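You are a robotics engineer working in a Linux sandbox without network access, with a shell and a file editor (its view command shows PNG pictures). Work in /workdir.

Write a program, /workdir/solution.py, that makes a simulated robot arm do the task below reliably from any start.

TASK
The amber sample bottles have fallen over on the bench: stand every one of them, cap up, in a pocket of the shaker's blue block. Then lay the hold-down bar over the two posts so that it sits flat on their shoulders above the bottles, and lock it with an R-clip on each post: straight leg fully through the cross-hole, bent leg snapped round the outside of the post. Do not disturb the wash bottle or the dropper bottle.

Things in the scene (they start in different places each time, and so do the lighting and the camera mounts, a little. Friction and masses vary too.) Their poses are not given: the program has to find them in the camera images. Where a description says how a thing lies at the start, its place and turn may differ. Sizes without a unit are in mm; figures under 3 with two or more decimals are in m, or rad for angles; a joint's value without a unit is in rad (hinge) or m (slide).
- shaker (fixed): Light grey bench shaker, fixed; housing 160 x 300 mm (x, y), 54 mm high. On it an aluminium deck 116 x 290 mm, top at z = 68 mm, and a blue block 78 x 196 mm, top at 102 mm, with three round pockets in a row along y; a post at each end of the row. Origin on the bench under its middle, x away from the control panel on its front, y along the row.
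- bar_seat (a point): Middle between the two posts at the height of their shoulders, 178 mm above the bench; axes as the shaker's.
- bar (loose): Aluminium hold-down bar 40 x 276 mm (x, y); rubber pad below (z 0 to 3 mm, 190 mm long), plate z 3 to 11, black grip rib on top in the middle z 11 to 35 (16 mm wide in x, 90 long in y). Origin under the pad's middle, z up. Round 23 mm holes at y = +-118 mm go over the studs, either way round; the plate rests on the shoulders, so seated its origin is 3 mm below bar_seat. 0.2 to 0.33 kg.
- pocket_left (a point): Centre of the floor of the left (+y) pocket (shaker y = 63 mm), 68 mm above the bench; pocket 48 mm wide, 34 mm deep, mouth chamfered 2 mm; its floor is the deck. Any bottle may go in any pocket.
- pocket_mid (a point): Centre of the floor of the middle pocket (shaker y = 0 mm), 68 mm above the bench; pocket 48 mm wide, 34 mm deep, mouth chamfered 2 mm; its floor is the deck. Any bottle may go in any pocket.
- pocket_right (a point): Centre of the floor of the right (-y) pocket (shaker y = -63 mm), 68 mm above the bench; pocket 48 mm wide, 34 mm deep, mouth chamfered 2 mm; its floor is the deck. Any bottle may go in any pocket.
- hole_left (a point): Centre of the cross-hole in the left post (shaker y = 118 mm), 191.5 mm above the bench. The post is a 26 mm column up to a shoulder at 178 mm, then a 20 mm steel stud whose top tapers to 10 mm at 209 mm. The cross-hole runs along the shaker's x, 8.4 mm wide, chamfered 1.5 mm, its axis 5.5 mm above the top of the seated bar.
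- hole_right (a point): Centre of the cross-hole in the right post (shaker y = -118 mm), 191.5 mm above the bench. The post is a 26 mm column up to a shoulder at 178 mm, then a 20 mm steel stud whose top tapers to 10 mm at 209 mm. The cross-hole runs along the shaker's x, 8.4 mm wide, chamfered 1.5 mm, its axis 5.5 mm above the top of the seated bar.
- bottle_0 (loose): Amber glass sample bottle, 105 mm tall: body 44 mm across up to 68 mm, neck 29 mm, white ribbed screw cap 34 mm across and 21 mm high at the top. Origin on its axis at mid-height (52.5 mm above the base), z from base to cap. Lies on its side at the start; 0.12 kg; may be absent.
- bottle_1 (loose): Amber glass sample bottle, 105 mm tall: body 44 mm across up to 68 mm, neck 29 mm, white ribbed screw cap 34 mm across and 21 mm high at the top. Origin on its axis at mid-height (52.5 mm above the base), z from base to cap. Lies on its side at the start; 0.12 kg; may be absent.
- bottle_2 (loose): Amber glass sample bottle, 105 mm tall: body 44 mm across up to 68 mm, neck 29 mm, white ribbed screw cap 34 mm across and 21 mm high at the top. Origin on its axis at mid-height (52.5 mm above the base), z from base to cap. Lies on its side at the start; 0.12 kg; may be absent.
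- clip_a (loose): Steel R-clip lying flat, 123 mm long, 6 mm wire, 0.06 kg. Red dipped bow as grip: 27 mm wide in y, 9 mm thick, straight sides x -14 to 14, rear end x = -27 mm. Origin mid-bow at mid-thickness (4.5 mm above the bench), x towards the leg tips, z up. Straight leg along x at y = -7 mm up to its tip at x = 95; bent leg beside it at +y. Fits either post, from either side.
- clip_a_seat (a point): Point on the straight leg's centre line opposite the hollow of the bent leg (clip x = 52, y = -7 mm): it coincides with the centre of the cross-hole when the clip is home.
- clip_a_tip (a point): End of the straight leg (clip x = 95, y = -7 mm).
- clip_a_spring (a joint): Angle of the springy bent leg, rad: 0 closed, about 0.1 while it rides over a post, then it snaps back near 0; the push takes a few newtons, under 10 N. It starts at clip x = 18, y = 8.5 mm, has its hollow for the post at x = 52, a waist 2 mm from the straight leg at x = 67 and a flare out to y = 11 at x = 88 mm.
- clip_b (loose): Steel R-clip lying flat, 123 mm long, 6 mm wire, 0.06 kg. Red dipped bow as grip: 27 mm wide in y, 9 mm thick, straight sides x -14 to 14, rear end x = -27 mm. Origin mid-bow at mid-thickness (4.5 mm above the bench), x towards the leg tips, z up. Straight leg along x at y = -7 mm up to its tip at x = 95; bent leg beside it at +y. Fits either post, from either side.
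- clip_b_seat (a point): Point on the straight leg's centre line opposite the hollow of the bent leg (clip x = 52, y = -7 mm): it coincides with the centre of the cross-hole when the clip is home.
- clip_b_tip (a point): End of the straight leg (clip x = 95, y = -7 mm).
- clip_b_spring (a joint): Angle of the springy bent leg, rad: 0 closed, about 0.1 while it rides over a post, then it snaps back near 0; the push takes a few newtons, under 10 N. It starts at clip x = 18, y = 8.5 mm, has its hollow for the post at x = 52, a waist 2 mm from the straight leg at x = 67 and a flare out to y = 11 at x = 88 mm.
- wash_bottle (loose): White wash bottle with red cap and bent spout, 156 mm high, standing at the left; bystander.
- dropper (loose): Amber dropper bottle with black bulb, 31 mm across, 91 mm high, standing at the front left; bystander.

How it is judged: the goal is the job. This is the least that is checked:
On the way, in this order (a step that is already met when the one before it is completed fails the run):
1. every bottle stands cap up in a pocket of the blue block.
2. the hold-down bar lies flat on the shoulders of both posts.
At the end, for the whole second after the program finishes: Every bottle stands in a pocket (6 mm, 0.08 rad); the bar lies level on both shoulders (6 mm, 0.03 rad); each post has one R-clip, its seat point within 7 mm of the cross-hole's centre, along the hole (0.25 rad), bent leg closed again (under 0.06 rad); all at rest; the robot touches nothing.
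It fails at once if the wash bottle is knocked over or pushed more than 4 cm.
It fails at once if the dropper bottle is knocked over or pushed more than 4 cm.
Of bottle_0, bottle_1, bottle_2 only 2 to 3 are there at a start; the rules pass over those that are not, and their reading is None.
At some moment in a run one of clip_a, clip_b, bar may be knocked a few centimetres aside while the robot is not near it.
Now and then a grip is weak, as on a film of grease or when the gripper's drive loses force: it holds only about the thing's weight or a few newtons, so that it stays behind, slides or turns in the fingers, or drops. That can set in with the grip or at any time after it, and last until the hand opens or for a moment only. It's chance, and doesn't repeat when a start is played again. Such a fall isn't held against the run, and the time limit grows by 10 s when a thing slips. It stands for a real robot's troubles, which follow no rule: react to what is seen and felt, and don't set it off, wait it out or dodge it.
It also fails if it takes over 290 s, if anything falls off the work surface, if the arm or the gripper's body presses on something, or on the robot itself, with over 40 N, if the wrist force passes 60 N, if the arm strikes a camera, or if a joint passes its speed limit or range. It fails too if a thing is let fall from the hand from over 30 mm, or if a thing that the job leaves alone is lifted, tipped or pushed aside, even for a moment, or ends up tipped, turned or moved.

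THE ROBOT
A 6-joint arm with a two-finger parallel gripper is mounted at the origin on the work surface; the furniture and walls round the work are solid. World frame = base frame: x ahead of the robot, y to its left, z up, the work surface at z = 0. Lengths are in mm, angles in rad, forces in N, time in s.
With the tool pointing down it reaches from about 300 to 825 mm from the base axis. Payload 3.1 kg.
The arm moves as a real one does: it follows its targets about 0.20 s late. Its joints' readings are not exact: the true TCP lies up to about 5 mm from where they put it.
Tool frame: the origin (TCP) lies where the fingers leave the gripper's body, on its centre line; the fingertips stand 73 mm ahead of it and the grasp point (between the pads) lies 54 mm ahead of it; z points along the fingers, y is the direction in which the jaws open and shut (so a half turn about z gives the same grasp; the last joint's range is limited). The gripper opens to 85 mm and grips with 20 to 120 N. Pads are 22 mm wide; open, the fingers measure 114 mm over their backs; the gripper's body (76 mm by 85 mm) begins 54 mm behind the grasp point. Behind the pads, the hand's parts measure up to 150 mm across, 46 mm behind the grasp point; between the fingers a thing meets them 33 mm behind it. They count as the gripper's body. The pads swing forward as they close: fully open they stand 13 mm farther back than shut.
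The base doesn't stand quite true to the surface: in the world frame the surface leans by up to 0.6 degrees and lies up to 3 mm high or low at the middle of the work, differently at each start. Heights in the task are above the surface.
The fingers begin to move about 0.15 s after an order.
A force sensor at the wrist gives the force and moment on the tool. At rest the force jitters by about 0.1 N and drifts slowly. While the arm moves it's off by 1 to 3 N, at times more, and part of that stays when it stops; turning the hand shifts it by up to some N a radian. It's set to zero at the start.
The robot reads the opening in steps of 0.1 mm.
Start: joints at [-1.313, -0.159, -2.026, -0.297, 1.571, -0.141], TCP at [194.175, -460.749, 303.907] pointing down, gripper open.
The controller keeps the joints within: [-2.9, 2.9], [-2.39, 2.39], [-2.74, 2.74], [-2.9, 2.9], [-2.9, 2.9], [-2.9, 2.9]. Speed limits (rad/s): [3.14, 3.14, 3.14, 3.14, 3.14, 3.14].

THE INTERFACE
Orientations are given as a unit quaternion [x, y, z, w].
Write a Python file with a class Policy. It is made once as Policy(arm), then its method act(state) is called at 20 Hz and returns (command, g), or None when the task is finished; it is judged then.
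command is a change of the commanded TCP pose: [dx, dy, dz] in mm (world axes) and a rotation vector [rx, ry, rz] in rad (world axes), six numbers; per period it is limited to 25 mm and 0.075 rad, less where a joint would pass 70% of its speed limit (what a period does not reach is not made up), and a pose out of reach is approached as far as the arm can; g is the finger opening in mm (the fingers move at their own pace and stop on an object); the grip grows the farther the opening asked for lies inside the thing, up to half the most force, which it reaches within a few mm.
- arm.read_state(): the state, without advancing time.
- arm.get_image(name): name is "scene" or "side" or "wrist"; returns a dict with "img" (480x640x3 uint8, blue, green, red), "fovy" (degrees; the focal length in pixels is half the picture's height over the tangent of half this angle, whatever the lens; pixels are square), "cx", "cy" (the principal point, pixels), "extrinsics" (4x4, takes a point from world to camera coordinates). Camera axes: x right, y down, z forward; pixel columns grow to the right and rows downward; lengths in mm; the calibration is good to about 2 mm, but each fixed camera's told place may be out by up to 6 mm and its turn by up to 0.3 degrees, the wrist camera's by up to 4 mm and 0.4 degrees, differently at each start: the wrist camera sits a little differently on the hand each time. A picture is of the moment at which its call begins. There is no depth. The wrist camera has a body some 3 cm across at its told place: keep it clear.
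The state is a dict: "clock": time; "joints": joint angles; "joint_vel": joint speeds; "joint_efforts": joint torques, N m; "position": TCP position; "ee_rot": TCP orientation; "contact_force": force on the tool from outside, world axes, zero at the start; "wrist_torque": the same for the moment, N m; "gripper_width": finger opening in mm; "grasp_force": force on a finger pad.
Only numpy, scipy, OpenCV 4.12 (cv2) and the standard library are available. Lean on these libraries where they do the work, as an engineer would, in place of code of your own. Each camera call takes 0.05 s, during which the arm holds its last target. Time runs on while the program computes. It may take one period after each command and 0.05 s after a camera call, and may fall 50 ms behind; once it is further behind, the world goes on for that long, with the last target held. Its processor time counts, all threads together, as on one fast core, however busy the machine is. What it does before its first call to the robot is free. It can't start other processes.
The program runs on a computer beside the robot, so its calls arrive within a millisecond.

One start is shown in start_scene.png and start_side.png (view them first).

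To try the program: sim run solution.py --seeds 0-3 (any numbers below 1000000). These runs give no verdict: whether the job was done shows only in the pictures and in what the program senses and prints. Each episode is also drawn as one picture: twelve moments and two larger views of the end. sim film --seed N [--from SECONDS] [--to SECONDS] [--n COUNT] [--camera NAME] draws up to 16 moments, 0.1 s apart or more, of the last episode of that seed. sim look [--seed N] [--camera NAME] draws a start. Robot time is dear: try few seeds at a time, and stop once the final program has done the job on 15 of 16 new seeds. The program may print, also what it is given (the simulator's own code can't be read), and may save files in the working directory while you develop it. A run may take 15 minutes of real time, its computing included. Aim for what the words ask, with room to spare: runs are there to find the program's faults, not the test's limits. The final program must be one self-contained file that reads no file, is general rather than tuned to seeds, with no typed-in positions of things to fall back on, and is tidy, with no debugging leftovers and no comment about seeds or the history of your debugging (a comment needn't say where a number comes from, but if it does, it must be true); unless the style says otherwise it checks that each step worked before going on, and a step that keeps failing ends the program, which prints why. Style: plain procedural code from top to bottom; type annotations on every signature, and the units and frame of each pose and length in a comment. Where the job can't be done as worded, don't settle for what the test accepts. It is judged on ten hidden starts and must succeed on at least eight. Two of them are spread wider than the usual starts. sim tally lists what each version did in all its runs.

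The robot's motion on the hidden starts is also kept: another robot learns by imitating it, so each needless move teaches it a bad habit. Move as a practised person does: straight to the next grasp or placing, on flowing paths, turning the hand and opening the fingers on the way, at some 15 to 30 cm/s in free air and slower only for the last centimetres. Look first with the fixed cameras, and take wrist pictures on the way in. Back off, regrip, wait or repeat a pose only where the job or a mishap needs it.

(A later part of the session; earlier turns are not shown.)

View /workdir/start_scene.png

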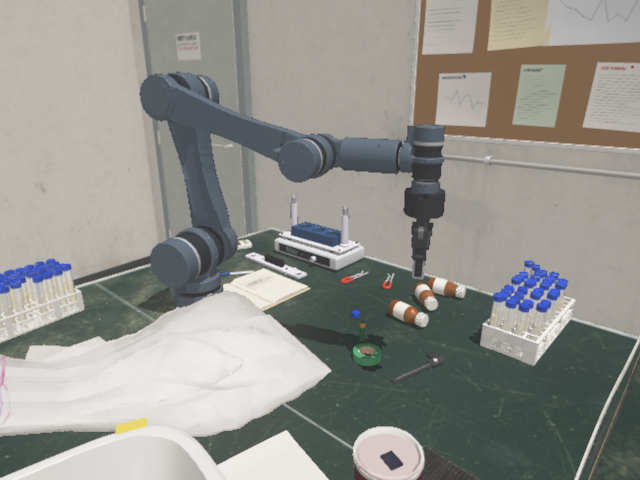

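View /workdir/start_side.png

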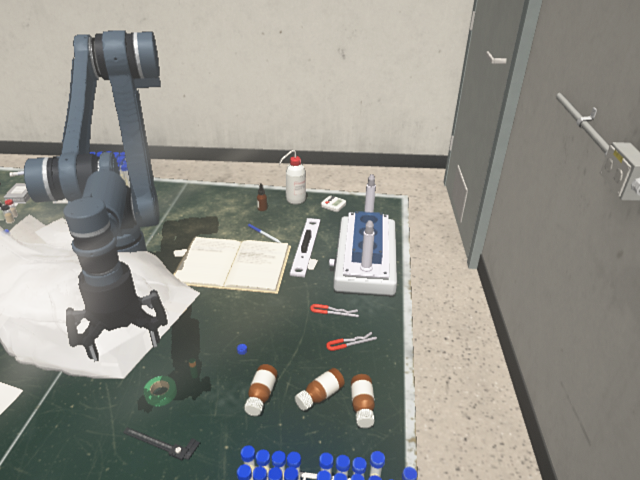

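```bash
cd /workdir && python3 rep.py 43893 fi 25 41.5; cp a.png b.png; python3 rep.py 43893 s 26.5 28.2; python3 rep.py a3c8d fi 21 32
```

View /workdir/b.png

View /workdir/a.png

```text
26.15 v19 bottle sight_loose/look/pick_up q=0.76 [ 385.2 -247.7   17.3   65.2   89.9  174.2] d [  4.7   0.1 -13.6   0.    0.1   0.6]
26.35 v20 bottle pick_up/stand_bottle/place_one q=0.77 [ 385.4 -247.6   17.3   66.4   89.9  175.5] d [-0.   0.1 -0.2  0.   0.   0.1]
27.95 v21 bottle find_held_bottle/find_held_bot q=0.56 [ -72.2   -0.    68.8    0.1  -50.5 -180. ] d [-0.5  0.3  0.1 -0.   0.4  0.1]
27.95 v21 capped find_held_bottle/find_held_bot q=0.27 [  1.9   0.3   6.6   0.1 -43.9 179.9] d [-0.3 -0.   2.  -0.   1.8 -0.1]
27.95 v21 capped find_held_bottle/find_held_bot q=0.22 [  2.8   0.4   5.4   0.  -39.8 179.9] d [-0.  -0.1  1.5 -0.   0.4  0. ]
27.95 v21 capped find_held_bottle/find_held_bot q=0.16 [  2.6   0.4   5.6   0.1 -41.2 179.9] d [-0.1 -0.1  1.2 -0.   0.4  0. ]
27.95 v21 capped find_held_bottle/find_held_bot q=0.26 [  2.5   0.5   5.6   0.1 -43.3 179.8] d [-0.2 -0.2  1.1 -0.   1.  -0. ]
27.95 v21 capped find_held_bottle/find_held_bot q=0.27 [  2.7   0.2   5.4   0.1 -44.3 179.9] d [-0.3  0.1  1.4 -0.   0.4  0. ]
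27.95 v21 capped find_held_bottle/find_held_bot q=0.30 [  2.3   0.1   6.1   0.1 -45.6 179.9] d [-0.   0.2  0.6  0.   0.3  0. ]
27.95 v21 capped find_held_bottle/find_held_bot q=0.48 [  1.9   0.1   6.5   0.1 -47.5 179.9] d [-0.   0.1  0.1 -0.   0.6  0. ]
27.95 v21 capped find_held_bottle/find_held_bot q=0.54 [  2.    0.2   6.5   0.1 -47.8 179.8] d [-0.   0.1  0.1  0.  -0.6 -0. ]
27.95 v21 capped find_held_bottle/find_held_bot q=0.13 [ -4.    0.4  11.9   0.1 -42.8 179.9] d [-0.3 -0.1 -0.   0.   0.8 -0. ]
27.95 v21 capped find_held_bottle/find_held_bot q=0.13 [ -3.6   0.1  11.8   0.  -38.2 179.9] d [ 0.3  0.3  0.3  0.  -0.1  0. ]
27.95 v21 capped find_held_bottle/find_held_bot q=0.16 [ -3.6   0.   11.7   0.1 -39.4 179.9] d [ 0.2  0.4  0.4  0.  -0.4 -0. ]
27.95 v21 capped find_held_bottle/find_held_bot q=0.07 [ -3.6   0.2  12.    0.1 -41.1 179.9] d [ 0.5  0.2  0.2 -0.  -0.2  0. ]
27.95 v21 capped find_held_bottle/find_held_bot q=0.12 [ -3.8   0.4  12.    0.1 -43.2 179.9] d [ 0.3 -0.   0.1 -0.   0.4 -0. ]
27.95 v21 capped find_held_bottle/find_held_bot q=0.03 [ -3.4   0.2  12.    0.1 -44.1 179.9] d [ 0.6  0.2  0.3 -0.  -0.2  0. ]
27.95 v21 capped find_held_bottle/find_held_bot q=0.20 [ -4.2   0.4  11.7   0.1 -46.8 180. ] d [-0.2 -0.   0.  -0.   1.   0. ]
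27.95 v21 capped find_held_bottle/find_held_bot q=0.23 [ -4.1   0.4  11.8   0.1 -47.5 179.9] d [-0.1 -0.   0.  -0.   0.2  0. ]
27.95 v21 capped find_held_bottle/find_held_bot q=0.10 [ -8.7   0.2  15.5   0.1 -42.3 179.9] d [-0.5  0.1  0.1  0.   0.3 -0. ]
27.95 v21 capped find_held_bottle/find_held_bot q=0.17 [ -7.4  -0.2  16.2   0.  -37.6 179.9] d [ 1.5  0.4  0.3  0.  -0.2  0. ]
27.95 v21 capped find_held_bottle/find_held_bot q=0.05 [ -8.3   0.1  15.7   0.1 -39.4 179.9] d [ 0.4  0.1  0.1 -0.   0.  -0. ]
27.95 v21 capped find_held_bottle/find_held_bot q=0.09 [ -8.6   0.3  15.6   0.1 -41.6 179.9] d [ 0.1 -0.1  0.   0.   0.7 -0. ]
27.95 v21 capped find_held_bottle/find_held_bot q=0.04 [ -8.6   0.1  15.4   0.1 -42.3 179.9] d [-0.   0.1  0.2  0.   0.  -0. ]
27.95 v21 capped find_held_bottle/find_held_bot q=0.20 [ -9.3   0.2  15.    0.1 -44.5 180. ] d [-0.8 -0.  -0.  -0.   0.7  0. ]
27.95 v21 capped find_held_bottle/find_held_bot q=0.19 [ -9.1   0.1  15.    0.1 -45.3 179.9] d [-0.6  0.1  0.1 -0.  -0.  -0. ]
27.95 v21 capped find_held_bottle/find_held_bot q=0.17 [ -8.5   0.3  15.7   0.1 -47.  179.9] d [ 0.2 -0.1  0.   0.   0.2  0. ]
27.95 v21 bottle OVERLAP held q=0.37 [-68.4   0.4  70.3   0.1 -47.8 179.8] d [ 3.1 -0.1  2.1 -0.  -2.2 -0.1]
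30.43 v22 bottle sight_loose/look/pick_up q=0.77 [ 385.9 -247.8   17.5   70.8   89.8 -179.9] d [-0.2  0.6  0.   0.   0.1  0.2]
30.52 v23 bottle pick_up/stand_bottle/place_one q=0.79 [ 385.8 -247.8   17.5   70.8   89.8 -179.9] d [-0.1 -0.   0.1  0.   0.   0. ]
32.17 v24 bottle find_held_bottle/find_held_bot q=0.52 [-72.4   0.3  69.    0.1 -50.5 179.9] d [-0.5  0.   0.1  0.   0.4 -0. ]
32.17 v24 capped find_held_bottle/find_held_bot q=0.24 [  1.8   0.3   6.7   0.1 -42.8 179.9] d [-0.2 -0.1  2.  -0.   0.8 -0. ]
32.17 v24 capped find_held_bottle/find_held_bot q=0.23 [  2.9   0.5   5.3   0.1 -38.6 179.9] d [-0.  -0.2  1.7 -0.   0.2  0. ]
32.17 v24 capped find_held_bottle/find_held_bot q=0.23 [  2.8   0.4   5.1   0.1 -40.  179.9] d [-0.3 -0.1  1.8 -0.   0.2  0. ]
32.17 v24 capped find_held_bottle/find_held_bot q=0.22 [  2.4   0.5   5.4   0.1 -42.6 179.9] d [-0.4 -0.1  1.3 -0.   1.2 -0. ]
32.17 v24 capped find_held_bottle/find_held_bot q=0.32 [  2.6   0.3   5.4   0.1 -43.9 179.9] d [-0.4  0.1  1.5 -0.   1.  -0. ]
32.17 v24 capped find_held_bottle/find_held_bot q=0.28 [  2.3   0.2   6.    0.1 -44.8 179.9] d [-0.2  0.2  0.8  0.   0.4  0. ]
32.17 v24 capped find_held_bottle/find_held_bot q=0.48 [  1.9   0.2   6.4   0.1 -47.2 180. ] d [-0.2  0.2  0.2 -0.   1.3  0. ]
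32.17 v24 capped find_held_bottle/find_held_bot q=0.50 [  1.9   0.2   6.5   0.1 -47.4 179.9] d [-0.1  0.1  0.1  0.   0.1  0. ]
32.17 v24 capped find_held_bottle/find_held_bot q=0.11 [ -3.9  -0.   11.8   0.1 -41.8 179.9] d [-0.2  0.3  0.3 -0.  -0.2 -0. ]
32.17 v24 capped find_held_bottle/find_held_bot q=0.20 [ -3.8   0.1  12.1   0.1 -37.6 179.9] d [ 0.2 -0.2 -0.2 -0.   0.3  0. ]
32.17 v24 capped find_held_bottle/find_held_bot q=0.13 [ -3.5  -0.2  12.    0.1 -38.7 179.9] d [ 0.4  0.1  0.1  0.  -0.1  0. ]
32.17 v24 capped find_held_bottle/find_held_bot q=0.14 [ -3.2  -0.3  11.9   0.1 -40.2 179.9] d [ 0.5  0.3  0.4  0.  -0.1 -0. ]
32.17 v24 capped find_held_bottle/find_held_bot q=0.18 [ -3.5  -0.4  11.8   0.1 -41.9 179.9] d [ 0.2  0.3  0.3 -0.   0.1  0. ]
32.17 v24 capped find_held_bottle/find_held_bot q=0.13 [ -3.2  -0.5  11.7   0.1 -43.2 179.9] d [ 0.4  0.5  0.5  0.  -0.2  0. ]
32.17 v24 capped find_held_bottle/find_held_bot q=0.19 [  -2.8   -0.5   11.6    0.1  -46.3 -180. ] d [ 0.6  0.5  0.9 -0.   1.5  0.1]
32.17 v24 capped find_held_bottle/find_held_bot q=0.31 [ -2.7  -0.4  11.8   0.1 -47.4 180. ] d [ 0.7  0.4  0.9 -0.   1.1  0.1]
32.17 v24 capped find_held_bottle/find_held_bot q=0.05 [ -8.7   0.3  15.9   0.1 -42.  179.9] d [-0.3  0.  -0.  -0.  -0.  -0. ]
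32.17 v24 capped find_held_bottle/find_held_bot q=0.08 [ -7.8  -0.2  16.2   0.1 -37.3 179.9] d [ 0.9  0.4  0.3  0.  -0.2  0. ]
32.17 v24 capped find_held_bottle/find_held_bot q=0.11 [ -7.7  -0.1  16.4   0.1 -38.9 179.9] d [ 1.1  0.3  0.3  0.  -0.1 -0. ]
32.17 v24 capped find_held_bottle/find_held_bot q=0.08 [ -8.9   0.4  15.9   0.1 -41.2 179.9] d [-0.1 -0.2 -0.1  0.   0.7 -0. ]
32.17 v24 capped find_held_bottle/find_held_bot q=0.05 [ -8.7   0.1  15.7   0.1 -42.  179.9] d [-0.1  0.1  0.2  0.  -0.  -0. ]
32.17 v24 capped find_held_bottle/find_held_bot q=0.03 [ -8.8   0.2  15.8   0.1 -43.5 179.9] d [-0.1  0.   0.  -0.  -0.  -0. ]
32.17 v24 capped find_held_bottle/find_held_bot q=0.18 [ -9.2   0.1  15.2   0.1 -45.  179.9] d [-0.8  0.2  0.1 -0.   0.   0. ]
32.17 v24 capped find_held_bottle/find_held_bot q=0.19 [ -8.6   0.4  16.1   0.1 -47.  180. ] d [ 0.2 -0.1  0.  -0.   0.5  0. ]
32.17 v24 bottle OVERLAP held q=0.34 [-67.7   0.1  71.    0.1 -47.2 180. ] d [ 4.   0.2  2.3 -0.  -2.9  0. ]
34.58 v25 bottle sight_loose/look/pick_up q=0.79 [ 386.2 -247.6   17.5   70.8   89.6 -180. ] d [ 0.   0.3 -0.4 -0.   0.1 -0.1]
34.67 v26 bottle pick_up/stand_bottle/place_one q=0.81 [ 386.2 -247.6   17.5   70.8   89.6 -179.9] d [ 0. -0.  0.  0.  0.  0.]
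36.33 v27 bottle find_held_bottle/find_held_bot q=0.54 [-72.4   0.2  69.2   0.  -50.3 179.8] d [-0.4  0.2  0.   0.   0.3 -0. ]
36.33 v27 capped find_held_bottle/find_held_bot q=0.55 [  0.6   0.2   8.8   0.  -50.6 179.9] d [ 0.3 -0.  -0.2 -0.   0.6  0. ]
36.33 v27 capped find_held_bottle/find_held_bot q=0.49 [  1.2  -0.    7.2   0.  -47.3 180. ] d [-0.7  0.3  1.5  0.   1.2  0. ]
36.33 v27 capped find_held_bottle/find_held_bot q=0.47 [  1.2  -0.1   7.3   0.  -47.6 179.9] d [-0.7  0.3  1.4  0.  -0.1 -0. ]
36.33 v27 capped find_held_bottle/find_held_bot q=0.44 [  1.   -0.1   7.8   0.  -48.8 179.9] d [-0.5  0.4  0.9  0.  -0.3 -0. ]
36.33 v27 capped find_held_bottle/find_held_bot q=0.51 [  0.7   0.3   8.8   0.  -50.6 179.9] d [-0.  -0.1  0.1 -0.   0.  -0. ]
36.33 v27 capped find_held_bottle/find_held_bot q=0.50 [  0.3   0.2   9.6   0.  -50.9 179.9] d [ 0.4  0.1 -0.8  0.  -1.2 -0. ]
36.33 v27 capped find_held_bottle/find_held_bot q=0.24 [  0.1   0.1   9.8   0.1 -53.3 179.9] d [ 0.5  0.1 -1.  -0.  -0.3 -0. ]
36.33 v27 capped find_held_bottle/find_held_bot q=0.28 [  0.1   0.1   9.9   0.1 -54.8 179.9] d [ 0.6  0.2 -1.1  0.  -0.3 -0. ]
36.33 v27 capped find_held_bottle/find_held_bot q=0.14 [ -4.4   0.3  12.    0.  -43.  179.9] d [-0.5 -0.1 -0.   0.   0.9 -0. ]
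36.33 v27 capped find_held_bottle/find_held_bot q=0.13 [ -4.    0.1  11.9   0.  -38.4 179.9] d [ 0.3  0.2  0.3 -0.  -0.  -0. ]
36.33 v27 capped find_held_bottle/find_held_bot q=0.16 [ -4.    0.   11.8   0.  -39.8 179.9] d [ 0.2  0.3  0.4  0.  -0.1 -0. ]
36.33 v27 capped find_held_bottle/find_held_bot q=0.08 [ -4.4   0.4  11.9   0.  -42.  179.9] d [-0.1 -0.1  0.   0.   0.5 -0. ]
36.33 v27 capped find_held_bottle/find_held_bot q=0.11 [ -4.1   0.3  12.2   0.  -43.2 179.9] d [0.3 0.  0.  0.  0.3 0. ]
36.33 v27 capped find_held_bottle/find_held_bot q=0.05 [ -4.4   0.3  11.9   0.  -44.4 179.9] d [-0.   0.   0.   0.  -0.1 -0. ]
36.33 v27 capped find_held_bottle/find_held_bot q=0.20 [ -4.5   0.4  11.8   0.  -47.1 179.9] d [-0.2 -0.1  0.  -0.   1.1  0. ]
36.33 v27 capped find_held_bottle/find_held_bot q=0.24 [ -4.4   0.4  11.9   0.  -47.3 179.9] d [-0.  -0.   0.   0.  -0.1 -0. ]
36.33 v27 capped find_held_bottle/find_held_bot q=0.07 [ -8.9   0.2  15.7   0.  -42.  179.9] d [-0.6  0.1  0.1  0.  -0.  -0. ]
36.33 v27 capped find_held_bottle/find_held_bot q=0.10 [ -7.9  -0.2  16.3   0.  -37.3 179.9] d [ 1.1  0.3  0.2  0.  -0.2  0. ]
36.33 v27 capped find_held_bottle/find_held_bot q=0.05 [ -8.9   0.5  16.1   0.  -39.6 179.9] d [ 0.2 -0.3 -0.3 -0.   0.6 -0. ]
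36.33 v27 capped find_held_bottle/find_held_bot q=0.08 [ -9.    0.3  15.8   0.  -41.3 179.9] d [-0.  -0.2 -0.1  0.   0.8 -0. ]
36.33 v27 capped find_held_bottle/find_held_bot q=0.07 [ -8.9   0.2  15.6   0.  -42.5 179.9] d [-0.1 -0.   0.1 -0.   0.5 -0. ]
36.33 v27 capped find_held_bottle/find_held_bot q=0.18 [ -9.6   0.2  15.2   0.  -44.3 179.9] d [-0.9 -0.  -0.1 -0.   0.8  0. ]
36.33 v27 capped find_held_bottle/find_held_bot q=0.16 [ -9.4   0.   15.1   0.  -45.1 179.9] d [-0.8  0.1  0.1  0.   0.1  0. ]
36.33 v27 capped find_held_bottle/find_held_bot q=0.16 [ -9.1   0.1  15.4   0.  -46.3 179.9] d [-0.3  0.1  0.   0.  -0.2 -0. ]
36.33 v27 bottle OVERLAP held q=0.39 [-68.6  -0.   71.6   0.  -47.3 180. ] d [ 4.   0.3  1.4 -0.  -2.7  0. ]
38.43 v28 bottle find_held_bottle/find_held_bot q=0.28 [ -69.    -0.3   71.4    0.   -47.7 -179.9] d [-0.5  0.3 -0.1 -0.   0.4  0.1]
38.43 v28 bottle OVERLAP held q=0.80 [ -69.    -0.3   71.4    0.   -47.7 -179.9] d [-0.5  0.3 -0.1 -0.   0.4  0.1]
39.33 v29 bottle find_held_bottle/find_held_bot q=0.49 [ -69.8   -0.7   70.6    0.   -48.4 -179.6] d [-1.1  0.4 -0.1 -0.   0.7  0.3]
39.33 v29 bottle OVERLAP held q=0.82 [ -69.8   -0.7   70.6    0.   -48.4 -179.6] d [-1.1  0.4 -0.1 -0.   0.7  0.3]
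39.33 v29 shaker measure_shaker/sight_pocket/st q=0.83 [596.1 115.8  -5.2   4.8   0.    0. ] d [-1.6  1.  -0.1 -0.  -0.   0. ]
40.28 v30 bottle find_held_bottle/find_held_bot q=0.54 [ -70.2   -0.5   69.5    0.   -49.  -179.4] d [-1.1 -0.2  0.6 -0.   0.5  0.2]
40.28 v30 bottle OVERLAP held q=0.82 [ -70.2   -0.5   69.5    0.   -49.  -179.4] d [-1.1 -0.2  0.6 -0.   0.5  0.2]
40.28 v30 shaker measure_shaker/sight_pocket/st q=0.85 [596.1 115.8  -5.2   4.7   0.    0. ] d [-0.  -0.  -0.1 -0.  -0.   0. ]
41.08 v31 bottle find_held_bottle/find_held_bot q=0.60 [ -70.3   -0.7   69.6    0.   -49.  -179.3] d [ 0.   0.1 -0.2 -0.   0.1  0.1]
41.08 v31 bottle OVERLAP held q=0.83 [ -70.3   -0.7   69.6    0.   -49.  -179.3] d [ 0.   0.1 -0.2 -0.   0.1  0.1]
41.08 v31 shaker measure_shaker/sight_pocket/st q=0.82 [596.2 115.7  -5.3   4.7   0.    0. ] d [ 0.1 -0.1 -0.1 -0.  -0.   0. ]
26.50 [ 349.9 -338.5   78. ] [  2.8  -3.1 -18.5] F [-0.5 -0.8 -0.6] w52.0 g0 take_hold:1048 feel_way:752
26.55 [ 351.  -340.    76.5] [  1.7  -1.6 -25.4] F [-0.9 -0.9 -1.2] w52.0 g0 take_hold:1048 feel_way:752
26.60 [ 351.7 -341.    73.6] [  1.   -0.6 -29.9] F [-0.8 -0.5 -0.7] w52.0 g0 take_hold:1048 feel_way:752
26.65 [ 352.2 -341.6   68.9] [  0.5   0.  -30.4] F [-1.   0.2 -0.6] w52.0 g0 take_hold:1048 feel_way:752
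26.70 [ 352.4 -341.8   63. ] [  0.4   0.3 -28.9] F [-0.9  0.3 -1.3] w52.0 g0 take_hold:1048 feel_way:752
26.75 [ 352.4 -341.9   56.7] [  0.3   0.3 -26.7] F [-0.8 -0.7 -0.9] w52.0 g0 take_hold:1048 feel_way:752
26.80 [ 352.5 -341.9   50.6] [  0.3   0.4 -24. ] F [-1.3 -0.5 -1.6] w52.0 g0 take_hold:1048 feel_way:752
26.85 [ 352.5 -342.    45. ] [  0.2   0.4 -20.7] F [-1.1 -1.3 -1.7] w52.0 g0 take_hold:1048 feel_way:752
26.90 [ 352.6 -342.    40. ] [  0.2   0.5 -16.5] F [-0.2 -0.6 -2. ] w52.0 g0 take_hold:1048 feel_way:752
26.95 [ 352.6 -342.    35.5] [  0.1   0.4 -12. ] F [-0.5 -0.7 -1.9] w52.0 g0 take_hold:1048 feel_way:752
27.00 [ 352.6 -341.8   31.7] [ 0.1  0.3 -8.2] F [-0.7 -1.  -1.9] w52.0 g0 take_hold:1048 feel_way:752
27.05 [ 352.6 -341.7   28.8] [ 0.1  0.1 -5.3] F [-0.8 -0.9 -2.2] w52.0 g0 take_hold:1048 feel_way:752
27.10 [ 352.6 -341.7   27. ] [ 0.1  0.1 -3.5] F [-0.7 -0.8 -1.9] w52.0 g0 take_hold:1048 feel_way:752
27.15 [ 352.7 -341.7   25.8] [ 0.   0.2 -2.3] F [-0.7 -0.9 -1.6] w52.0 g0 take_hold:1050 close_on:760
27.20 [ 352.7 -341.8   25. ] [-0.   0.2 -1.5] F [-0.8 -1.1 -1.5] w52.0 g0 take_hold:1050 close_on:760
27.25 [ 352.8 -341.8   24.6] [-0.   0.2 -1. ] F [-0.8 -1.1 -1.6] w52.0 g0 take_hold:1050 close_on:760
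27.30 [ 352.8 -341.8   24.2] [-0.   0.2 -0.7] F [-0.7 -1.1 -1.4] w52.0 g0 take_hold:1050 close_on:760
27.35 [ 352.8 -341.8   24. ] [-0.1  0.2 -0.5] F [-0.6 -1.  -1.6] w46.1 g0 take_hold:1050 close_on:760
27.40 [ 352.8 -341.7   23.9] [-0.   0.2 -0.4] F [-0.8 -1.1 -1.6] w38.7 g0 take_hold:1050 close_on:760
27.45 [ 352.8 -341.8   23.9] [-0.1  0.2 -0.4] F [-1.3 -0.7  0.6] w32.0 g62 take_hold:1050 close_on:760
27.50 [ 352.9 -341.8   23.9] [-0.2  0.2  1.3] F [-1.6 -1.2  0.6] w32.0 g60 stand_bottle:1280 lift:1132
27.55 [ 352.9 -341.8   23.9] [-0.2  0.3  6.3] F [-1.3 -1.2  0.4] w32.0 g60 stand_bottle:1280 lift:1132
27.60 [ 352.9 -341.8   23.9] [-0.2  0.2 13.8] F [-1.4 -1.   0.4] w32.0 g60 stand_bottle:1280 lift:1132
27.65 [ 352.9 -341.8   23.9] [-0.2  0.2 23.2] F [-1.3 -1.1  0.2] w32.0 g60 stand_bottle:1280 lift:1132
27.70 [ 352.3 -341.    24.2] [ 0.4 -0.6 33.8] F [-0.9 -1.8 -3.4] w32.0 g60 stand_bottle:1280 lift:1132
27.75 [ 351.4 -338.7   26.2] [ 1.4 -2.8 43.4] F [-0.5 -1.  -4.9] w32.0 g60 stand_bottle:1280 lift:1132
27.80 [ 350.7 -337.4   31.1] [ 2.2 -3.7 50.5] F [-1.  -0.5 -4.3] w32.0 g60 stand_bottle:1282 run_until:683
27.85 [ 350.6 -337.2   38.3] [ 2.8 -2.4 55.1] F [-0.9 -0.3 -3.8] w32.0 g60 stand_bottle:1282 run_until:683
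27.90 [ 350.8 -337.6   47.4] [ 3.4  0.5 57. ] F [-0.2 -1.6 -3.8] w32.0 g60 stand_bottle:1282 run_until:683
27.95 [ 351.  -338.    57.6] [ 3.2  0.9 46.5] F [-1.2 -0.9 -3.8] w32.0 g60 put_back:1153 feel_way:752
28.12 [ 352.4 -337.8   89.6] [ 1.8  0.7 13.5] F [-0.4 -1.4 -1.2] w32.0 g60 put_back:1153 feel_way:752
28.18 [ 352.6 -336.8   93.6] [ 1.6 -0.5  8. ] F [-0.7 -0.8 -2.5] w32.0 g60 put_back:1153 feel_way:752
21.07 v17 bar_ou sight_loose/look/pick_up q=0.52 [456.2 157.   -1.4  -4.8   0.    0. ] d [-0.6 -1.3 -1.4 -0.1  0.   0. ]
21.07 v17 bar_ou sight_loose/look/pick_up q=0.51 [456.2 157.3  -1.2  -4.8   0.1   0. ] d [ 1.7 -0.2 -1.2  0.5  0.1  0. ]
21.07 v17 bar_ou sight_loose/look/pick_up q=0.10 [487.7 159.2   1.6  29.1   0.   -0. ] d [-0.1 -3.4  1.6 -1.2  0.  -0. ]
21.07 v17 bar_ou sight_loose/look/pick_up q=0.07 [425.6 200.   -2.6 -40.2   0.    0. ] d [ 0.   2.9 -2.6  0.5  0.   0. ]
21.07 v17 bar_ou sight_loose/look/pick_up q=0.10 [486.2 192.1  -2.8 -34.5   0.    0. ] d [-2.6  2.7 -2.8  0.2  0.   0. ]
21.07 v17 bar_ou sight_loose/look/pick_up q=0.09 [516.8 174.5   0.8  23.4  -0.    0. ] d [ 0.7 -1.   0.8  1.  -0.   0. ]
21.07 v17 bar_ou sight_loose/look/pick_up q=0.06 [541.4 169.5  -0.4   1.9  -0.    0. ] d [-0.2  0.  -0.4 -2.4 -0.   0. ]
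21.68 v18 bar_ou sight_loose/look/pick_up q=0.55 [455.1 150.7  -2.5  -4.8   0.1   0.1] d [-1.3 -0.8 -2.5 -1.6  0.1  0.1]
21.68 v18 bar_ou sight_loose/look/pick_up q=0.55 [455.1 150.7  -2.5  -4.8   0.    0.1] d [ 0.1 -0.1 -2.5  1.4  0.   0.1]
21.68 v18 bar_ou sight_loose/look/pick_up q=0.09 [476.9 165.8  -0.7  34.7  -0.   -0. ] d [-2.   0.4 -0.7 -2.7 -0.  -0. ]
21.68 v18 bar_ou sight_loose/look/pick_up q=0.05 [488.8 184.1  -0.1  24.7   0.   -0. ] d [-1.3  3.6 -0.1 -0.6  0.  -0. ]
21.68 v18 bar_ou sight_loose/look/pick_up q=0.15 [420.5 187.6  -2.6 -42.    0.    0. ] d [ 0.7 -1.9 -2.6  0.2  0.   0. ]
21.68 v18 bar_ou sight_loose/look/pick_up q=0.11 [483.8 107.8  -1.5 -31.8   0.    0. ] d [ 2.4 -3.4 -1.5 -0.1  0.   0. ]
21.68 v18 bar_ou sight_loose/look/pick_up q=0.08 [482.5 182.2  -1.  -37.3   0.   -0. ] d [-0.1 -1.  -1.   0.4  0.  -0. ]
23.27 v20 bar_ou sight_loose/look/pick_up q=0.52 [456.1 158.9  -2.   -4.8   0.    0.1] d [-1.   3.2 -2.  -0.4  0.   0.1]
23.27 v20 bar_ou sight_loose/look/pick_up q=0.50 [455.5 151.3  -1.8  -4.8   0.    0.1] d [ 0.8 -2.4 -1.8 -0.7  0.   0.1]
23.27 v20 bar_ou sight_loose/look/pick_up q=0.12 [483.1 156.8   0.6  27.4   0.   -0. ] d [ 1.1 -1.3  0.6  0.6  0.  -0. ]
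23.27 v20 bar_ou sight_loose/look/pick_up q=0.08 [504.9 178.8   2.5  24.6   0.   -0. ] d [-2.3  1.5  2.5 -0.7  0.  -0. ]
23.27 v20 bar_ou sight_loose/look/pick_up q=0.13 [421.8 187.3   4.8 -41.2  -0.   -0. ] d [ 1.5 -3.6  4.8 -0.5 -0.  -0. ]
23.27 v20 bar_ou sight_loose/look/pick_up q=0.06 [491.5 164.4   1.2 -27.3  -0.   -0. ] d [ 1.   2.6  1.2  1.4 -0.  -0. ]
23.92 v21 bar_ou sight_loose/look/pick_up q=0.56 [455.2 151.1  -2.2  -4.8   0.1  -0. ] d [-0.6  1.1 -2.2 -0.   0.1 -0. ]
23.92 v21 bar_ou sight_loose/look/pick_up q=0.56 [455.2 151.1  -2.3  -4.8   0.1   0. ] d [ 1.6 -0.7 -2.3 -0.   0.1  0. ]
23.92 v21 bar_ou sight_loose/look/pick_up q=0.05 [493.3 164.4   1.5  28.8  -0.   -0. ] d [-0.4 -2.3  1.5 -0.9 -0.  -0. ]
23.92 v21 bar_ou sight_loose/look/pick_up q=0.16 [421.1 187.1  -2.4 -41.3  -0.   -0. ] d [ 1.5 -2.3 -2.4 -0.6 -0.  -0. ]
23.92 v21 bar_ou sight_loose/look/pick_up q=0.13 [485.6 109.2   1.4 -30.1   0.   -0. ] d [ 3.1 -1.9  1.4  1.7  0.  -0. ]
23.92 v21 bar_ou sight_loose/look/pick_up q=0.04 [510.9 176.5  -0.8  27.9  -0.   -0. ] d [-2.5 -3.2 -0.8 -0.4 -0.  -0. ]
25.51 v23 bar_ou sight_loose/look/pick_up q=0.52 [456.1 158.9  -2.   -4.8   0.    0.1] d [-1.1  3.4 -2.  -0.1  0.   0.1]
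25.51 v23 bar_ou sight_loose/look/pick_up q=0.51 [455.5 151.2  -1.9  -4.8   0.    0.1] d [ 0.8 -1.9 -1.9 -0.7  0.   0.1]
25.51 v23 bar_ou sight_loose/look/pick_up q=0.06 [487.1 159.3  -2.6  30.8  -0.    0. ] d [-1.7 -2.2 -2.6 -0.5 -0.   0. ]
25.51 v23 bar_ou sight_loose/look/pick_up q=0.07 [469.  179.9  -1.5 -30.8   0.   -0. ] d [ 0.5 -0.1 -1.5  2.   0.  -0. ]
25.51 v23 bar_ou sight_loose/look/pick_up q=0.06 [413.1 190.4   0.5 -41.    0.   -0. ] d [ 0.9  0.5  0.5 -0.3  0.  -0. ]
25.51 v23 bar_ou sight_loose/look/pick_up q=0.06 [509.8 175.   -0.4  22.8  -0.    0. ] d [-1.2 -6.2 -0.4 -1.3 -0.   0. ]
26.16 v24 bar_ou sight_loose/look/pick_up q=0.55 [455.2 151.2  -2.4  -4.8   0.    0. ] d [ 0.6  3.2 -2.4 -0.1  0.   0. ]
26.16 v24 bar_ou sight_loose/look/pick_up q=0.56 [455.2 151.2  -2.4  -4.8   0.    0. ] d [ 0.8  1.2 -2.4 -0.1  0.   0. ]
26.16 v24 bar_ou sight_loose/look/pick_up q=0.10 [477.2 166.2   1.7  34.5  -0.   -0. ] d [-1.8  0.2  1.7 -2.8 -0.  -0. ]
26.16 v24 bar_ou sight_loose/look/pick_up q=0.04 [489.6 180.2  -0.1  25.5  -0.   -0. ] d [-2.5 -0.6 -0.1  0.2 -0.  -0. ]
26.16 v24 bar_ou sight_loose/look/pick_up q=0.15 [420.8 187.5  -0.3 -42.   -0.   -0. ] d [ 1.2 -1.5 -0.3 -0.7 -0.  -0. ]
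26.16 v24 bar_ou sight_loose/look/pick_up q=0.09 [485.  117.7   0.2 -33.6  -0.   -0. ] d [ 0.7  0.2  0.2 -1.9 -0.  -0. ]
27.73 v26 bar_ou sight_loose/look/pick_up q=0.50 [455.5 151.1  -1.9  -4.8   0.    0.1] d [-2.7 -3.5 -1.9 -0.8  0.   0.1]
27.73 v26 bar_ou sight_loose/look/pick_up q=0.50 [455.5 151.2  -1.9  -4.8   0.    0.1] d [-0.2 -1.6 -1.9 -0.1  0.   0.1]
27.73 v26 bar_ou sight_loose/look/pick_up q=0.11 [483.7 157.3  -1.2  27.2   0.   -0. ] d [-1.4 -2.7 -1.2 -1.1  0.  -0. ]
27.73 v26 bar_ou sight_loose/look/pick_up q=0.05 [425.1 185.7   1.1 -42.6   0.   -0. ] d [-1.   1.8  1.1  1.1  0.  -0. ]
27.73 v26 bar_ou sight_loose/look/pick_up q=0.08 [505.  179.6   3.   24.5  -0.   -0. ] d [-1.8  2.3  3.  -0.8 -0.  -0. ]
27.73 v26 bar_ou sight_loose/look/pick_up q=0.08 [487.8 148.1  -1.6 -32.    0.    0. ] d [ 0.6  1.3 -1.6 -1.   0.   0. ]
28.38 v27 bar_ou sight_loose/look/pick_up q=0.55 [455.2 151.3  -2.5  -4.8   0.    0.1] d [-0.6  1.4 -2.5 -0.1  0.   0.1]
28.38 v27 bar_ou sight_loose/look/pick_up q=0.55 [455.2 151.3  -2.5  -4.8   0.    0.1] d [ 0.9  0.8 -2.5  0.7  0.   0.1]
28.38 v27 bar_ou sight_loose/look/pick_up q=0.09 [479.  164.8   3.3  32.6  -0.   -0. ] d [-1.4  1.9  3.3 -0.2 -0.  -0. ]
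28.38 v27 bar_ou sight_loose/look/pick_up q=0.08 [462.2 147.1  -0.8 -34.1  -0.   -0. ] d [-1.3 -4.2 -0.8  0.1 -0.  -0. ]
28.38 v27 bar_ou sight_loose/look/pick_up q=0.06 [510.  177.6  -1.   28.5   0.   -0. ] d [-2.7 -1.7 -1.   0.2  0.  -0. ]
29.95 v29 bar_ou sight_loose/look/pick_up q=0.56 [456.4 162.   -2.1  -4.8   0.    0. ] d [-0.6  1.4 -2.1 -0.7  0.   0. ]
29.95 v29 bar_ou sight_loose/look/pick_up q=0.88 [457.  171.9  -3.6  -4.8   0.1   0.1] d [ 4.9 -2.3 -3.6 -0.   0.1  0.1]
29.95 v29 bar_ou sight_loose/look/pick_up q=0.11 [483.7 157.4  -1.5  27.2   0.    0. ] d [-0.8 -1.6 -1.5 -1.   0.   0. ]
29.95 v29 bar_ou sight_loose/look/pick_up q=0.15 [421.6 187.   -0.8 -41.2   0.    0. ] d [ 0.3 -3.8 -0.8 -1.4  0.   0. ]
29.95 v29 bar_ou sight_loose/look/pick_up q=0.09 [505.  178.9   3.1  24.6   0.   -0. ] d [-2.2  1.5  3.1 -0.7  0.  -0. ]
29.95 v29 bar_ou sight_loose/look/pick_up q=0.09 [490.1 133.9   2.8 -27.8   0.    0.1] d [ 4.  -0.   2.8  1.   0.   0.1]
29.95 v29 bar_ou sight_loose/look/pick_up q=0.13 [492.2 178.   -0.1 -26.3   0.    0. ] d [-0.3 -0.6 -0.1  1.   0.   0. ]
30.15 v30 bar_ou pick_up/lay_bar/place_one q=0.90 [456.9 171.9  -3.6  -4.8   0.1   0.1] d [-0.1 -0.  -0.  -0.   0.   0. ]
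31.80 v31 bar_ou find_held/measure_held/check_g q=0.91 [  -0.1   -0.1   33.1   90.1   -0.  -179.2] d [ 0.3  0.2  0.5 -0.1 -0.   0.8]
31.80 v31 bar_ou find_held/measure_held/check_g q=0.91 [  -0.3   -0.    32.9   89.9   -0.1 -179.9] d [ 0.3 -0.   0.8  0.1 -0.   0.1]
```

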